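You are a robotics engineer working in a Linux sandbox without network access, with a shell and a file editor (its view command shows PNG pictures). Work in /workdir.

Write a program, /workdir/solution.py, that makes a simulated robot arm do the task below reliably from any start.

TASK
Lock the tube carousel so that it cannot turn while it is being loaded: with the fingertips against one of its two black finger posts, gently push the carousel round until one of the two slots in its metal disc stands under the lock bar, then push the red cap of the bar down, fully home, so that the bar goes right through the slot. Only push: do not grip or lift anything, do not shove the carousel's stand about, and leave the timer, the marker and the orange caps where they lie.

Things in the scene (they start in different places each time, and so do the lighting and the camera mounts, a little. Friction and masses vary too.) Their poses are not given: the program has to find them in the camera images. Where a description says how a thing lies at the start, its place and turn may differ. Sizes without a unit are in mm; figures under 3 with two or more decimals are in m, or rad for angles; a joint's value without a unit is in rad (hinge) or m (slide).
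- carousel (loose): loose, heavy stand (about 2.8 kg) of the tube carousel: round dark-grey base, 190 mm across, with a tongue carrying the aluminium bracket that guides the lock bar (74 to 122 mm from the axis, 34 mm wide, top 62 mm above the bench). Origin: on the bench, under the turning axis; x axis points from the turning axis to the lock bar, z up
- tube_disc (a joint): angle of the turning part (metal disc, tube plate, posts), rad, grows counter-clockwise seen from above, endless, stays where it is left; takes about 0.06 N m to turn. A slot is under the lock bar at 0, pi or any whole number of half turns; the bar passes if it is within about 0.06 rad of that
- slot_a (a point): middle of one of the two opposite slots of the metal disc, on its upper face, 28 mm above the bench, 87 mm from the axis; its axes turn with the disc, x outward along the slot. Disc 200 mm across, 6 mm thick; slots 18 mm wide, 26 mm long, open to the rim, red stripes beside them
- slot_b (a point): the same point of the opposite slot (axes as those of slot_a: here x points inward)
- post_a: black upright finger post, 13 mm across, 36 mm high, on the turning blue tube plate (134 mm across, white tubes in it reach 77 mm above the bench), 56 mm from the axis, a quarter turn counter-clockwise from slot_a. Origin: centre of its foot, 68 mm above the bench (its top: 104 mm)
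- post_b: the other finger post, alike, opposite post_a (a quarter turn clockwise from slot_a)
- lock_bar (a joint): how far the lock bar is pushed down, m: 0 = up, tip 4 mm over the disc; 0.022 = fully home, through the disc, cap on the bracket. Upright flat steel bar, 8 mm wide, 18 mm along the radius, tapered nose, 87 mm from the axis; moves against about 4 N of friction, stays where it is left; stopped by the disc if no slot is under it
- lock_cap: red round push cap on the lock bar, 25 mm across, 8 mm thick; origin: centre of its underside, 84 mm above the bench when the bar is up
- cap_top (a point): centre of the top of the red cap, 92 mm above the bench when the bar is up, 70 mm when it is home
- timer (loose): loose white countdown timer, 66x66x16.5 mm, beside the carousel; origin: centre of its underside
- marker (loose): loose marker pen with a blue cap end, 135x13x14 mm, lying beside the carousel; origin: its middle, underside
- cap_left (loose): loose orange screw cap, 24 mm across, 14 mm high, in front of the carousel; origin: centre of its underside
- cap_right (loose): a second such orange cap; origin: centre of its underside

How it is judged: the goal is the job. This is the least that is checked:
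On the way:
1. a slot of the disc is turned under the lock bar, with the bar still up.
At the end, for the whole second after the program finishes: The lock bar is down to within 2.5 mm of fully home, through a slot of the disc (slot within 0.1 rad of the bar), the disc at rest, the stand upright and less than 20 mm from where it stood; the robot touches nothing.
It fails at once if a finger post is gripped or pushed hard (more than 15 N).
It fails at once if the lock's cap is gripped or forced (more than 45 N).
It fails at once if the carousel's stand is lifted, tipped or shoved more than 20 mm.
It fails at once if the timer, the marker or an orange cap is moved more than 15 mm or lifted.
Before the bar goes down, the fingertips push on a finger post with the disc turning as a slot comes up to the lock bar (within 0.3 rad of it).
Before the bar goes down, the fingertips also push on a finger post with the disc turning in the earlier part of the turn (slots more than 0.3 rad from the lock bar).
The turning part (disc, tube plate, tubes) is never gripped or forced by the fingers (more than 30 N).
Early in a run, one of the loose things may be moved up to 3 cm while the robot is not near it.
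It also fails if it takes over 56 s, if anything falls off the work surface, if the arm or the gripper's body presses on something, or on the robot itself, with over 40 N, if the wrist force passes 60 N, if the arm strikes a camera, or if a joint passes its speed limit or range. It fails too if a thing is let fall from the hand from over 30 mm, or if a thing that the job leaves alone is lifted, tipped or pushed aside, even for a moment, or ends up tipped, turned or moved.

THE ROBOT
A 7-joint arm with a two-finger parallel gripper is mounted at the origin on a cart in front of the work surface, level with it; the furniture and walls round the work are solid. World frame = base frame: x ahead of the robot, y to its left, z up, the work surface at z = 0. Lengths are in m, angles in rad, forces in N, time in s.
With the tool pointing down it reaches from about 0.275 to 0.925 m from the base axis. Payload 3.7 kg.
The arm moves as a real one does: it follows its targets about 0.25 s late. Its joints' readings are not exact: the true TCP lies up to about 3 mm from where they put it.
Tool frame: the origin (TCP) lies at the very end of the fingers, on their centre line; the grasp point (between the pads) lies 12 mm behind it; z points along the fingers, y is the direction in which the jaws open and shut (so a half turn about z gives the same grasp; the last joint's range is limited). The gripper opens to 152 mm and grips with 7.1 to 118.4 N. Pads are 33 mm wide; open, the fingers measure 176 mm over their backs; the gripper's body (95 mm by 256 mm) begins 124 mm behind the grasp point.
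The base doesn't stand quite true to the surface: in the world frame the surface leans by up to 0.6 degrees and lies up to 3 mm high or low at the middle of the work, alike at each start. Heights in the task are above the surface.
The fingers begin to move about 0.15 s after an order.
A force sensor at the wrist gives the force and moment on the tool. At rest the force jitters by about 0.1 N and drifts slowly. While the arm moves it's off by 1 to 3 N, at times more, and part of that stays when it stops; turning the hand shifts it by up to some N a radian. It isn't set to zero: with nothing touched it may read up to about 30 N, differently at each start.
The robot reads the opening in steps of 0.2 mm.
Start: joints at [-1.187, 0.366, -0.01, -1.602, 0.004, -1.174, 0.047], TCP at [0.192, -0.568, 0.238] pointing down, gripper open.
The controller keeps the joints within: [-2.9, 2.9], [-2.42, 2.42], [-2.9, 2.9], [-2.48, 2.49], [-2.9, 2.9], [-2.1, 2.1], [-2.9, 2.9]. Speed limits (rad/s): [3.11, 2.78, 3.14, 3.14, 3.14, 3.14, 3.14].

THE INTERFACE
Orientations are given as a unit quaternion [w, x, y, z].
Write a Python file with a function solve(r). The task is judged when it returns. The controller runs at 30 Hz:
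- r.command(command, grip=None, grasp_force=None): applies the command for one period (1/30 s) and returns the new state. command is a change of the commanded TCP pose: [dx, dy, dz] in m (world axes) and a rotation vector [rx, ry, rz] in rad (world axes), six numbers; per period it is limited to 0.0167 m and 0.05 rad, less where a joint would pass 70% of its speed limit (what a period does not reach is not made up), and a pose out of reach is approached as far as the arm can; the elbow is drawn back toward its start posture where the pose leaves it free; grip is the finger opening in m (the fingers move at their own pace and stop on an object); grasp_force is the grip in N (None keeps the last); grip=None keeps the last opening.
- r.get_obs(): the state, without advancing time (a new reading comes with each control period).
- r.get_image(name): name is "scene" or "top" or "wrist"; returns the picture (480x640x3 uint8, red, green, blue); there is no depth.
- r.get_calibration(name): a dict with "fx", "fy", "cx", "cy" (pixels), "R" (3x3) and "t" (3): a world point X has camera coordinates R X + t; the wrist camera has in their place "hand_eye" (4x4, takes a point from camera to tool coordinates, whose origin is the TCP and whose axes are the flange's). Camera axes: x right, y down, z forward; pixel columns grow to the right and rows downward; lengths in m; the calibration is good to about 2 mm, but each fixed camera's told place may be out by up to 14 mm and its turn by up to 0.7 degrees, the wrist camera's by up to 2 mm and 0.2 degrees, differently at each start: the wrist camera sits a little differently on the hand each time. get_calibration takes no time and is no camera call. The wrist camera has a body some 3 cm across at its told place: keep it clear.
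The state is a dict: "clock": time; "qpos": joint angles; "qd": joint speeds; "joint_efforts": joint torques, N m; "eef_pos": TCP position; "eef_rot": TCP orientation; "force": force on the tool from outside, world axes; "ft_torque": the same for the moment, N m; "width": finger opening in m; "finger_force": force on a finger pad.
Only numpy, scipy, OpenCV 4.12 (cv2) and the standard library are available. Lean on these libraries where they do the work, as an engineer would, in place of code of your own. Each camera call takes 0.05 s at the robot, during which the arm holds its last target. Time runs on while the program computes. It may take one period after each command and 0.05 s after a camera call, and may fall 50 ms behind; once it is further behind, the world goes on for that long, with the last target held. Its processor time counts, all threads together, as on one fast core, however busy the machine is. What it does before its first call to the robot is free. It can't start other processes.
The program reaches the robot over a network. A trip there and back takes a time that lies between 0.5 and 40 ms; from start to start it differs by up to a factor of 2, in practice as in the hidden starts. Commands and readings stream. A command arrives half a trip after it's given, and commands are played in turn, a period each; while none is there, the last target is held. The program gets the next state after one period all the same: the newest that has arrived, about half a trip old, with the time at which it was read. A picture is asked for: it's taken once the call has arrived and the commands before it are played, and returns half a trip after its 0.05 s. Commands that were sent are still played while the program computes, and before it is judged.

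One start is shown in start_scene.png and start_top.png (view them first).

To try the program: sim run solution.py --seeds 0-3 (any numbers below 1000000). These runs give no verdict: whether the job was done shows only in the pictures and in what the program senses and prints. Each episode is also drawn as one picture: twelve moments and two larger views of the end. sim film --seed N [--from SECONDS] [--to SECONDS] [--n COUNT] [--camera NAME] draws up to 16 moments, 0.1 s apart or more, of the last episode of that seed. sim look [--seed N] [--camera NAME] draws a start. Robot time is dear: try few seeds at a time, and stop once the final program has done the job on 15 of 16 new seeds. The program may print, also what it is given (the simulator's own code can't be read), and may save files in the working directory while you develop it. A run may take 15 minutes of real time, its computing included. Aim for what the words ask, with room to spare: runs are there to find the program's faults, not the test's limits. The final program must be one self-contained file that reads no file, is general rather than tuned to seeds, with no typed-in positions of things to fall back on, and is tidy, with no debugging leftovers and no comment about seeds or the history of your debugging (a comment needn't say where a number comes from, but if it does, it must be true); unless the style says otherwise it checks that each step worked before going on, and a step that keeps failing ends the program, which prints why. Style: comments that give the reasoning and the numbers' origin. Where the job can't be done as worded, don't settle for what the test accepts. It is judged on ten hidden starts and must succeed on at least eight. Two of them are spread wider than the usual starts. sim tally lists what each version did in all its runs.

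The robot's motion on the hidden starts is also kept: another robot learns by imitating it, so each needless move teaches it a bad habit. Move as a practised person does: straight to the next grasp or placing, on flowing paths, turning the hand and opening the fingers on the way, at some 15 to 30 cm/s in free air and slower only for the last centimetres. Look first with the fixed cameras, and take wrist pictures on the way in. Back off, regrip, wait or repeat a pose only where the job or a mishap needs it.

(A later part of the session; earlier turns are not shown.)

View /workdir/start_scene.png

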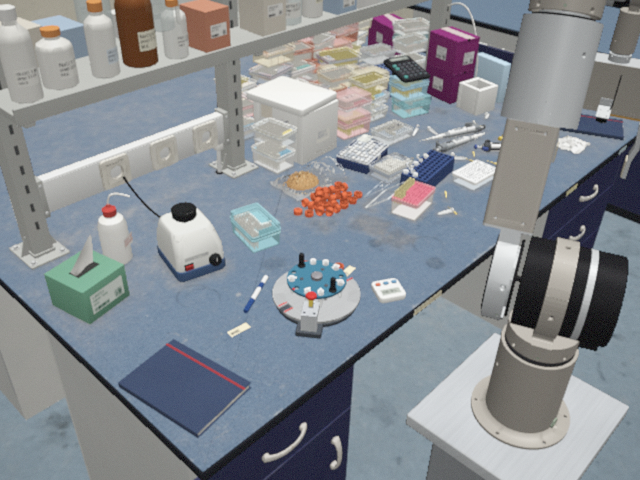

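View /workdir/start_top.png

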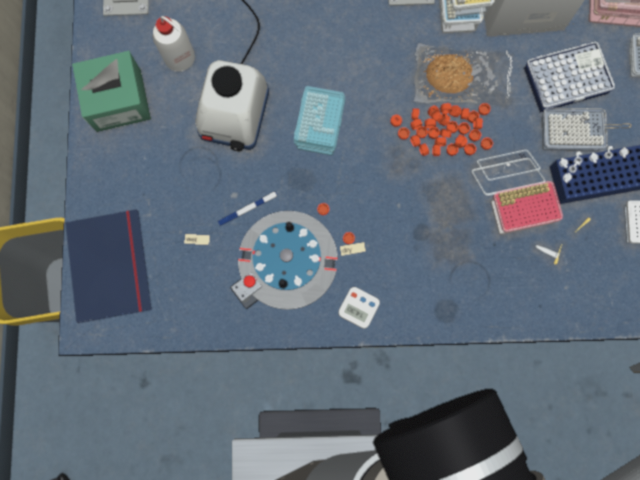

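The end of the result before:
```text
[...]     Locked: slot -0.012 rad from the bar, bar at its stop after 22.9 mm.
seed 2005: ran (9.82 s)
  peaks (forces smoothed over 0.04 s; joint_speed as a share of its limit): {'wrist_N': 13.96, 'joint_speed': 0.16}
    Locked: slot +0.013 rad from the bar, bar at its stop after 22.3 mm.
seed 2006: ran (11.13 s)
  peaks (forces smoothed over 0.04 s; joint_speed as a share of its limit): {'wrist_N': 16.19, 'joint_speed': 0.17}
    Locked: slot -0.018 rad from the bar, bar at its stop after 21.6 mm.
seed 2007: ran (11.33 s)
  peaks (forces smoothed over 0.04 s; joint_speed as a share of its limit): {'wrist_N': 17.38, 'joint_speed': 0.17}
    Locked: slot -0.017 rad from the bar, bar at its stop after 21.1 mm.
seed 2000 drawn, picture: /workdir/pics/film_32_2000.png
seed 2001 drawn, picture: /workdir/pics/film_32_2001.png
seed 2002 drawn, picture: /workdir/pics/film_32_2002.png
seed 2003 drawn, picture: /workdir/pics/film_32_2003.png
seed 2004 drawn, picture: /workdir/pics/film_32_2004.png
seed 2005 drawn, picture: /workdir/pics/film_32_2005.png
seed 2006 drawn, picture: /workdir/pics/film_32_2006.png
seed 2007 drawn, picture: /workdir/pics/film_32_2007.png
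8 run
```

```bash
cd /workdir; sim run solution.py --seeds 2008-2015 | grep -v printed: ; python3 - <<'E'
import cv2,numpy as np,glob,os
ims=[]
for s in range(2000,2016):
    im=cv2.imread(sorted(glob.glob(f'pics/film_*_{s}.png'),key=os.path.getmtime)[-1])
    w=im[675+60:675+330,130:470].copy(); cv2.putText(w,str(s),(4,16),0,.55,(0,255,255),1); ims.append(cv2.resize(w,None,fx=1.4,fy=1.4))
cv2.imwrite('m.png',np.vstack([np.hstack(ims[i:i+4]) for i in range(0,16,4)]))
E
sim tally
```

View /workdir/m.png

```text
seed 2008: ran (11.03 s)
  peaks (forces smoothed over 0.04 s; joint_speed as a share of its limit): {'wrist_N': 13.9, 'joint_speed': 0.16}
    Locked: slot -0.006 rad from the bar, bar at its stop after 23.5 mm.
seed 2009: ran (11.49 s)
  peaks (forces smoothed over 0.04 s; joint_speed as a share of its limit): {'wrist_N': 20.11, 'joint_speed': 0.16}
    Locked: slot -0.002 rad from the bar, bar at its stop after 22.0 mm.
seed 2010: ran (10.17 s)
  peaks (forces smoothed over 0.04 s; joint_speed as a share of its limit): {'wrist_N': 13.21, 'joint_speed': 0.19}
    Locked: slot -0.005 rad from the bar, bar at its stop after 22.4 mm.
seed 2011: ran (11.17 s)
  peaks (forces smoothed over 0.04 s; joint_speed as a share of its limit): {'wrist_N': 13.27, 'joint_speed': 0.19}
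    Locked: slot -0.012 rad from the bar, bar at its stop after 23.3 mm.
seed 2012: ran (10.48 s)
  peaks (forces smoothed over 0.04 s; joint_speed as a share of its limit): {'wrist_N': 15.31, 'joint_speed': 0.18}
    Locked: slot -0.015 rad from the bar, bar at its stop after 21.9 mm.
seed 2013: ran (10.45 s)
  peaks (forces smoothed over 0.04 s; joint_speed as a share of its limit): {'wrist_N': 16.03, 'joint_speed': 0.19}
    Locked: slot +0.009 rad from the bar, bar at its stop after 22.0 mm.
seed 2014: ran (10.75 s)
  peaks (forces smoothed over 0.04 s; joint_speed as a share of its limit): {'wrist_N': 15.9, 'joint_speed': 0.19}
    Locked: slot +0.007 rad from the bar, bar at its stop after 21.5 mm.
seed 2015: ran (10.54 s)
  peaks (forces smoothed over 0.04 s; joint_speed as a share of its limit): {'wrist_N': 14.08, 'joint_speed': 0.16}
    Locked: slot -0.003 rad from the bar, bar at its stop after 23.7 mm.
seed 2008 drawn, picture: /workdir/pics/film_40_2008.png
seed 2009 drawn, picture: /workdir/pics/film_40_2009.png
seed 2010 drawn, picture: /workdir/pics/film_40_2010.png
seed 2011 drawn, picture: /workdir/pics/film_40_2011.png
seed 2012 drawn, picture: /workdir/pics/film_40_2012.png
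seed 2013 drawn, picture: /workdir/pics/film_40_2013.png
seed 2014 drawn, picture: /workdir/pics/film_40_2014.png
seed 2015 drawn, picture: /workdir/pics/film_40_2015.png
8 run
version 1, probe.py: 1 runs, on seeds 0; peak wrist force 0 N, highest fall 0 mm, largest shift of a thing to be left alone 0 mm
version 2, probe.py: 1 runs, on seeds 0; peak wrist force 2 N, highest fall 0 mm, largest shift of a thing to be left alone 0 mm
version 3, dbg.py: 1 runs, on seeds 0; peak wrist force 36 N, highest fall 0 mm, largest shift of a thing to be left alone 0 mm
version 4, dbg.py: 3 runs, on seeds 0-2; peak wrist force 32 N, highest fall 0 mm, largest shift of a thing to be left alone 0 mm
version 5, dbg.py: 3 runs, on seeds 3-5; peak wrist force 16 N, highest fall 0 mm, largest shift of a thing to be left alone 0 mm
version 6, dbg.py: 1 runs, on seeds 1; peak wrist force 15 N, highest fall 0 mm, largest shift of a thing to be left alone 0 mm
version 7, dbg.py: 1 runs, on seeds 6; peak wrist force 14 N, highest fall 0 mm, largest shift of a thing to be left alone 0 mm
version 8, dbg.py: 1 runs, on seeds 7; peak wrist force 14 N, highest fall 0 mm, largest shift of a thing to be left alone 0 mm
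version 9, dbg.py: 3 runs, on seeds 214-215,220; peak wrist force 16 N, highest fall 0 mm, largest shift of a thing to be left alone 0 mm
version 10, solution.py: 8 runs, on seeds 1000-1007; peak wrist force 19 N, highest fall 0 mm, largest shift of a thing to be left alone 0 mm
version 11, dbg.py: 1 runs, on seeds 1007; peak wrist force 18 N, highest fall 0 mm, largest shift of a thing to be left alone 0 mm
version 12, solution.py as it stands: 16 runs, on seeds 2000-2015; peak wrist force 26 N, highest fall 0 mm, largest shift of a thing to be left alone 0 mm
```

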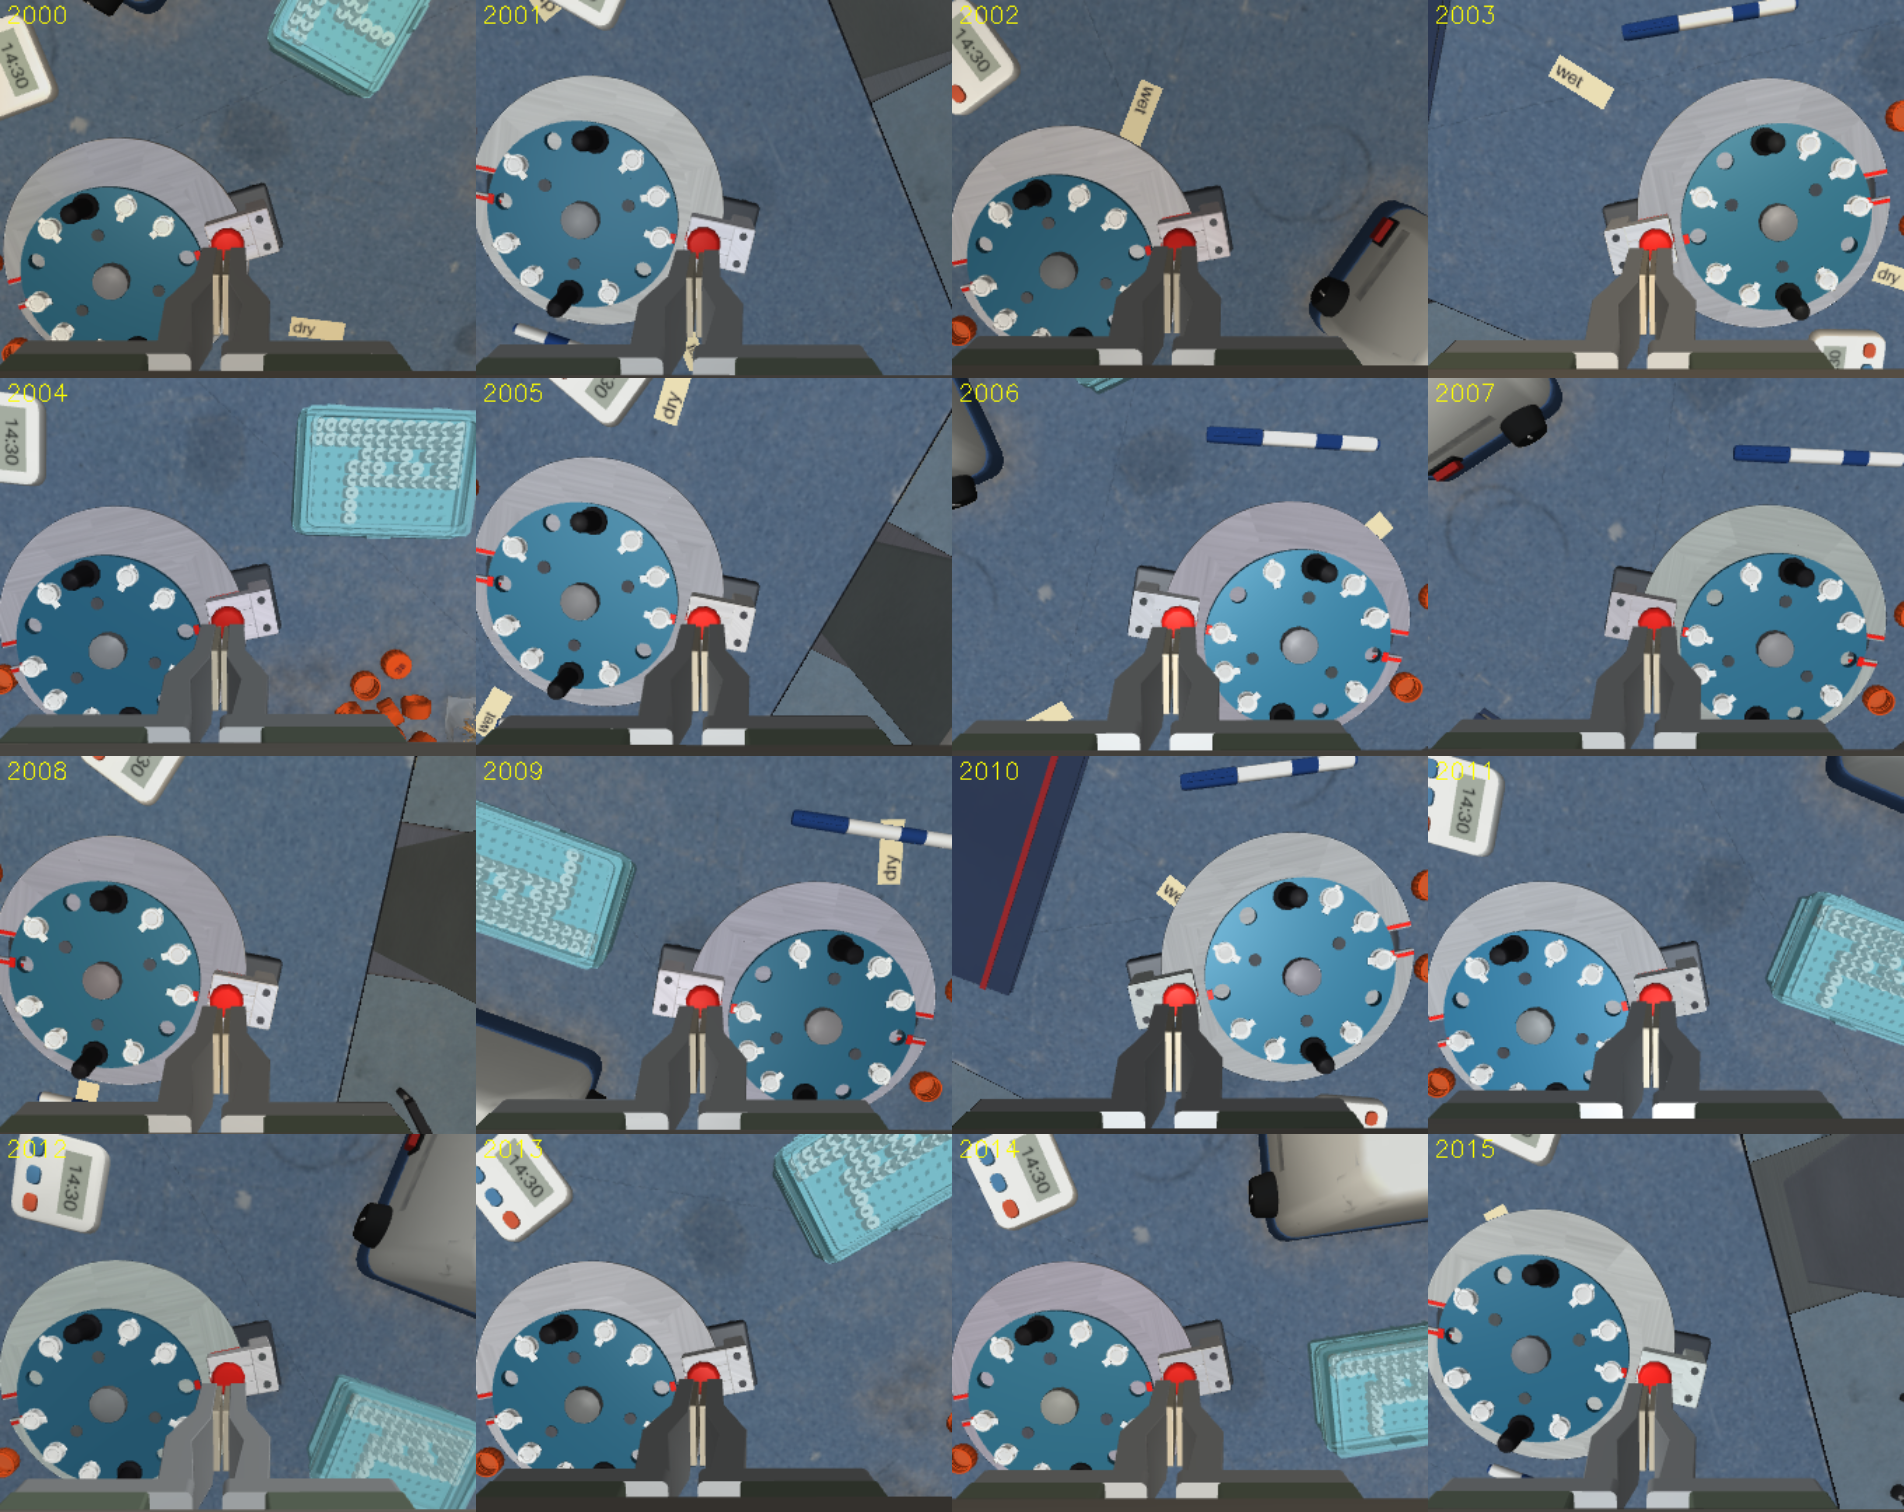

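```bash
cd /workdir; rm -rf d tops __pycache__ dbg.py tail.py probe.py vis.py t[1-6].py pm.py show.py stop.py clr.py m.png m2.png; md5sum solution.py; ls; sed -n '1,78p' solution.py; sed -n '/^class Job/,$p' solution.py
```

```text
208808f990dd9ccbd3ca4b3822ffe1db  solution.py
pics
solution.py
start_scene.png
start_top.png
"""Lock the tube carousel: turn a slot under the lock bar, then press the bar home.

The top camera finds the carousel roughly and wrist pictures refine that on the
way in. The shut fingers come down behind a post and sweep round the axis with
it, the hand turning with the disc so that the post stays put on the finger. The
wrist camera stays on the axis side of the fingers, where one picture shows both
slots and cap, so it measures the angle between them whatever the arm's errors.
The cap is pressed only once such a picture shows a slot under the bar.

Units are m, rad, N and s. A pose is [x, y, z, yaw], tool pointing down. A
bearing is an angle about the carousel's axis, from the world's x axis.
"""
from dataclasses import dataclass

import cv2
import numpy as np
from scipy.interpolate import BSpline
from scipy.optimize import least_squares
from scipy.spatial.transform import Rotation

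# The carousel, from the task: radii from its axis, heights above the bench.
DISC_R, DISC_Z = 0.100, 0.028
PLATE_R, PLATE_Z = 0.067, 0.068
POST_R, POST_HALF = 0.056, 0.0065
LOCK_R, CAP_HALF = 0.087, 0.0125
CAP_MID_Z, CAP_TOP_Z, STROKE = 0.088, 0.092, 0.022
# Radius, height and sign of the red channel's step going outward: the metal
# disc has much more red than the blue plate inside it and the blue bench outside.
RIMS = np.array([(DISC_R, DISC_Z, -1), (PLATE_R, PLATE_Z, 1)])
# Measured in a wrist picture: a red stripe's offset from its slot's middle.
STRIPE_OFFSET = 0.0116

# The arm's reach from its base, from the task: where the carousel is sought.
REACH_MIDDLE, REACH_HALF = np.array([0.6, 0, 0]), 0.325

# The hand. The fingers stay a hair apart, so that they never squeeze.
OPENING = 0.002
FINGER_BACK = 0.0115 + OPENING / 2   # a fingertip's thickness, measured in a wrist picture
# What the hand hides in a wrist picture, in pixels from the TCP's image:
# traced from a picture, with some 6 pixels added.
HAND_OUTLINE = np.array([(25, -27), (28, -3), (48, 18), (48, 47), (400, 47), (400, 300),
                         (-400, 300), (-400, 47), (-48, 47), (-48, 18), (-28, -3), (-25, -27)])

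# The fingers' path. Friction in the joints was measured to leave the hand up to
# 6 mm off its target, and the wrist camera may be 3 mm out: hence gaps of 10 mm.
SWEEP_R = 0.046      # the 33 mm wide fingers reach 10 mm past the post, and miss the cap by 11
SWEEP_Z = 0.093      # the hand runs some 3 mm low: midway from tubes (77) to post tops (104)
CLEAR_Z = 0.122      # 18 mm over the posts
CONTACT_LAG = np.arcsin((FINGER_BACK + POST_HALF) / POST_R)  # fingers' bearing behind the post's
ENTRY_GAP = 0.3      # the fingers come down 16 mm behind the post
WRIST_RANGE = 2.6    # the last joint's 2.9 rad, less a margin
EARLY_TURN = 0.35    # the push has to begin more than 0.3 rad from the lock
ALIGNED = 0.045      # the bar passes within 0.06 rad, and a picture is good to about 0.01

# Timing and speeds.
PERIOD = 1 / 30
EXPOSURE = 0.05        # a picture is this much older than the state that follows it
RUN_ON = 0.15          # measured: the hand goes on this long after it is called back
CRUISE, NEAR_SPEED, ACCEL = 0.28, 0.08, 0.6
YAW_LEVER = 0.21       # m of path that a rad counts for: 1.33 rad/s at cruise, limit 1.5
SWEEP_RATE = 0.55      # rad/s; slow enough for friction to stop the disc with the hand
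NUDGE_RATE = 0.15      # rad/s, for a small correction
RELEASE_SPEED = 0.12   # off the post or the cap: brisk, to overcome the joints' friction at once
SEATING_SPEED = 0.003  # the arm is stiff (up to 40 N/mm, measured): the run-on adds up to 18 N

# Forces. Those at the wrist count from its recent level, and err by up to 3 N.
BUMP_FORCE = 8.0     # turning takes 0.06 N m / 56 mm = 1.1 N; a post may take 15 N
HOME_FORCE = 10.0    # the bar slides at about 4 N; the cap may take 45 N
TOUCH_FORCE = 0.5    # on a pad, which reads 0 in free air and 2 N on the sliding bar

TRIES = 3


class StepFailed(Exception):
    """A step did not work; the message says why."""


def wrap(angle, period=2 * np.pi):
class Job:
    def __init__(self, robot):
        self.robot = robot
        self.arm = Arm(robot)
        cal = robot.get_calibration("wrist")
        self.lens, self.hand_eye = camera_matrix(cal), np.asarray(cal["hand_eye"])
        tcp = self.lens @ np.linalg.inv(self.hand_eye)[:3, 3]
        outline = np.round(HAND_OUTLINE + tcp[:2] / tcp[2]).astype(np.int32)
        self.wrist_mask = cv2.fillPoly(np.ones((480, 640, 3), np.float32), [outline], (np.nan,) * 3)
        self.carousel = None
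        self.sense = None         # of the push: 1 is counter-clockwise
        self.turn = None          # the size of the push
        self.post_offset = None   # seen bearing of a pushed post less the reckoned one
        self.felt_top = None      # the height at which the fingers first touched the cap

    def survey(self):
        """Search the bench within the arm's reach with the top camera."""
        cal = self.robot.get_calibration("top")
        placement = np.eye(4)
        placement[:3, :3], placement[:3, 3] = cal["R"], cal["t"]
        for _ in range(TRIES):
            image = self.robot.get_image("top").astype(np.float32)
            view = View(image, camera_matrix(cal), placement)
            self.carousel = find_carousel(view, REACH_MIDDLE, REACH_HALF)
            if self.carousel:
                self.carousel.centre[2] = 0   # from so far away the height is a poor guess
                return
        raise StepFailed("the top camera does not show the carousel")

    def wrist_view(self, image, frame):
        return View(image, self.lens, np.linalg.inv(frame @ self.hand_eye))

    def in_view(self):
        """Whether the wrist camera is near and has most of the disc in sight."""
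        centre = self.carousel.centre
        rim = polar(centre, DISC_R, np.linspace(0, 2 * np.pi, 24, endpoint=False), DISC_Z)
        if np.linalg.norm(self.arm.position[:2] - centre[:2]) > 0.2:
            return False
        visible = np.isfinite(self.wrist_view(self.wrist_mask, self.arm.frame()).colours(rim))
        return visible.mean() > 0.65

    def try_look(self, reach):
        """Update the carousel from a wrist picture; returns the tool frame at its exposure."""
        image, frame = self.arm.wrist_picture()
        found = find_carousel(self.wrist_view(image * self.wrist_mask, frame),
                              self.carousel.centre, reach, self.carousel.lock)
        if found is None:
            return None
        self.carousel = found
        return frame

    def look(self):
        """As try_look, at close quarters, where the picture has to work."""
        for _ in range(TRIES):
            frame = self.try_look(reach=0.02)
            if frame is not None:
                return frame
        raise StepFailed("the wrist camera does not show the carousel")

    def entry_yaw(self, sense, near):
        """Of the yaws that put the fingers just behind a post, the one nearest this."""
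        yaw = self.carousel.slot + np.pi / 2 - sense * (CONTACT_LAG + ENTRY_GAP)
        return near + wrap(yaw - near, np.pi)

    def choose_push(self):
        """Pick the sense and the post: a short turn, little twist of the hand, wrist in range."""
        centre, yaw_now = self.carousel.centre, self.arm.pose[3]
        neutral = np.arctan2(centre[1], centre[0])   # the yaw with the last joint mid-range
        options = []
        for sense in (1, -1):
            turn = (sense * self.carousel.misalignment) % np.pi
            if turn < EARLY_TURN and self.post_offset is None:   # not so for a correction
                continue
            for yaw in self.entry_yaw(sense, neutral) + np.array([-np.pi, 0, np.pi]):
                ends = np.array([yaw, yaw + sense * (turn + ENTRY_GAP)])
                excess = max(abs(ends - neutral).max() - WRIST_RANGE, 0)
                # The hand twists on the way in for free; the slow sweep costs time.
                options.append((3 * turn + abs(yaw - yaw_now) + 50 * excess, sense, turn, yaw))
        _, self.sense, self.turn, yaw = min(options)
        return yaw

    def route_to_entry(self, yaw):
        """Corners of a path that stays high and comes down over the entry point."""
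        over = sweep_pose(self.carousel.centre, yaw, CLEAR_Z)
        return [at_height(over, max(self.arm.pose[2] - 0.01, over[2] + 0.008)), over]

    def approach(self):
        """Come in over the gap behind a post, taking wrist pictures on the way."""
        yaw = self.choose_push()
        for _ in self.arm.glide(self.route_to_entry(yaw), CRUISE):
            if self.in_view():
                break
        for _ in range(TRIES + 1):
            # The top camera may be 30 mm out, and the stand may have been moved 30 mm.
            seen = self.try_look(reach=0.07) is not None
            yaw = self.entry_yaw(self.sense, yaw)
            self.turn += wrap(self.sense * self.carousel.misalignment - self.turn, np.pi)
            off = abs(self.arm.pose - sweep_pose(self.carousel.centre, yaw, CLEAR_Z))
            if seen and (off < [0.005, 0.005, 0.008, 0.1]).all():
                return yaw
            self.arm.move(self.route_to_entry(yaw), CRUISE, NEAR_SPEED)
        raise StepFailed("the wrist pictures give no steady fix on the carousel")

    def check_for_bump(self):
        force = np.linalg.norm(self.arm.force(2) - self.arm.force(30))
        if force > BUMP_FORCE:
            raise StepFailed(f"the fingers met {force:.0f} N at the carousel")

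    def left_to_turn(self, frame, about):
        """What is left of the turn, from a tool frame; `about` settles which slot is meant."""
        post = pushed_post(self.carousel.centre, frame, self.sense) + (self.post_offset or 0)
        left = self.sense * (self.carousel.lock + np.pi / 2 - post)
        return about + wrap(left - about, np.pi)

    def measure_post_offset(self):
        """With the post on the fingers, a picture shows the wrist camera's error sideways."""
        frame = self.look()
        reckoned = pushed_post(self.carousel.centre, frame, self.sense)
        offset = wrap(self.carousel.slot + np.pi / 2 - reckoned, np.pi)
        if abs(offset) > 0.1:   # 5.6 mm, more than the calibration can explain
            raise StepFailed("the disc does not turn with the fingers")
        self.post_offset = offset

    def push_post(self, yaw):
        """Come down behind the post and sweep round with it until a slot is about to arrive.

        The rate is steady to the end: in slowing down, some joints stick while
        the elbow drifts on, and the hand wanders by millimetres. The end is
        timed from the measured pose and speed, as the hand lags its target.
        """
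        arm, centre, sense = self.arm, self.carousel.centre, self.sense
        for _ in arm.glide([sweep_pose(centre, yaw, SWEEP_Z + 0.012)], NEAR_SPEED, NEAR_SPEED):
            self.check_for_bump()
        left = turn = self.turn
        full_rate = SWEEP_RATE if turn > EARLY_TURN else NUDGE_RATE
        # Look with the post surely on the fingers, and late, as the camera's error turns with
        # the hand; but the pause upsets the rate for 0.25 rad, and the run-on takes 0.1 more.
        look_at = min(0.35, turn - 0.12) if turn > EARLY_TURN else -np.inf
        rate, height, radius = 0, arm.pose[2] - centre[2], SWEEP_R
        while sense * (arm.pose[3] - yaw) < ENTRY_GAP + turn + 0.3:
            left = self.left_to_turn(arm.frame(), left)
            if left < look_at:
                self.measure_post_offset()
                look_at = -np.inf
                continue
            span = max(arm.clock - arm.states[-4]["clock"], PERIOD)
            true_rate = max(self.left_to_turn(arm.frame(age=3), left) - left, 0) / span
            # A stuck joint may stay stuck or break loose, so expect the mean of the two rates.
            spare = left - (true_rate + rate) / 2 * RUN_ON
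            # Over some six periods the descent bends into the sweep.
            rate = min(rate + full_rate / 6, full_rate)
            height += (SWEEP_Z - height) / 6
            if rate == full_rate:
                # Trim out drift toward the cap or off the post, slowly enough for the arm's lag.
                drift = np.linalg.norm((arm.position - centre)[:2]) - SWEEP_R
                radius = np.clip(radius - 2 * drift * PERIOD, SWEEP_R - 0.006, SWEEP_R + 0.006)
            advance = sense * np.clip(spare, 0, rate * PERIOD)
            arm.step(sweep_pose(centre, arm.pose[3] + advance, height, radius))
            self.check_for_bump()
            if spare < rate * PERIOD:
                return
        raise StepFailed("the hand does not get round with the post")

    def cross_to_cap(self):
        """Draw back off the post and arch over to the cap, checking the slot on the way."""
        arm, centre, lock = self.arm, self.carousel.centre, self.carousel.lock
        yaw = arm.pose[3]
        backward = self.sense * np.array([-np.sin(yaw), np.cos(yaw), 0, 0])
        post_in_the_way = backward[:2] @ [np.cos(lock), np.sin(lock)] < 0
        # The spline cuts its corners, so they lie well above what has to be cleared.
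        top = centre[2] + (CLEAR_Z + 0.015 if post_in_the_way else CAP_TOP_Z + 0.028)
        released = at_height(arm.pose + 0.028 * backward, arm.pose[2] + 0.004)
        over_cap = np.append(polar(centre, LOCK_R, lock, CAP_TOP_Z + 0.012), yaw)
        rise = [at_height(released, top)] if post_in_the_way else []
        arm.velocity = RELEASE_SPEED * backward
        path = arm.glide([released, *rise, at_height((released + over_cap) / 2, top),
                          at_height(over_cap, top), over_cap], CRUISE, NEAR_SPEED)
        # The picture is taken once the fingers can no longer brush the post.
        pushed_from = arm.position
        for _ in path:
            if np.linalg.norm(arm.position - pushed_from) > 0.022:
                break
        self.look()
        if abs(self.carousel.misalignment) > ALIGNED:
            raise StepFailed(f"the slot stands {self.carousel.misalignment:.3f} rad from the bar")
        for _ in path:
            pass

    def turn_disc(self):
        self.push_post(self.approach())
        self.cross_to_cap()

    def press_cap(self):
        """Press until the bar meets a hard stop, a full stroke down; returns the travel."""
        arm = self.arm
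        seen_top = self.carousel.centre[2] + CAP_TOP_Z
        free = arm.force(15)[2]
        while arm.force(1)[2] - free < HOME_FORCE:
            above_home = arm.pose[2] - ((self.felt_top or seen_top) - STROKE)
            if above_home < -0.012:
                raise StepFailed("the bar met no stop")
            before = arm.position[2]
            speed = np.clip(6 * (above_home - 0.001), SEATING_SPEED, NEAR_SPEED)
            arm.step(at_height(arm.pose, arm.pose[2] - speed * PERIOD))
            # The first touch gives the cap's height to about 1 mm, the camera only to 3.
            height = (before + arm.position[2]) / 2
            touching = arm.states[-1]["finger_force"] > TOUCH_FORCE
            if touching and self.felt_top is None and abs(height - seen_top) < 0.006:
                self.felt_top = height
        # The disc would stop the bar after 4 mm.
        travel = (self.felt_top or seen_top) - arm.position[2]
        if travel < STROKE - 0.0025:
            raise StepFailed(f"the bar stopped after {1000 * travel:.0f} mm")
        return travel

    def lift_clear(self):
        top = max(self.arm.pose[2] + 0.005, self.carousel.centre[2] + CLEAR_Z + 0.01)
        self.arm.velocity = np.array([0, 0, RELEASE_SPEED, 0])
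        self.arm.move([at_height(self.arm.pose, top)], CRUISE)

    def persist(self, step, aim):
        """Try a step until it works, lifting the hand clear after each failure."""
        for _ in range(TRIES):
            try:
                return step()
            except StepFailed as reason:
                print(f"Failed to {aim}: {reason}.")
                self.lift_clear()
        raise StepFailed(f"{TRIES} attempts to {aim} failed")


def solve(r):
    job = Job(r)
    try:
        job.survey()
        job.persist(job.turn_disc, "turn a slot under the bar")
        travel = job.persist(job.press_cap, "press the bar home")
    except StepFailed as reason:
        print(f"Stopped: {reason}.")
        return
    job.lift_clear()
    print(f"Locked: slot {job.carousel.misalignment:+.3f} rad from the bar, "
          f"bar at its stop after {1000 * travel:.1f} mm.")
```

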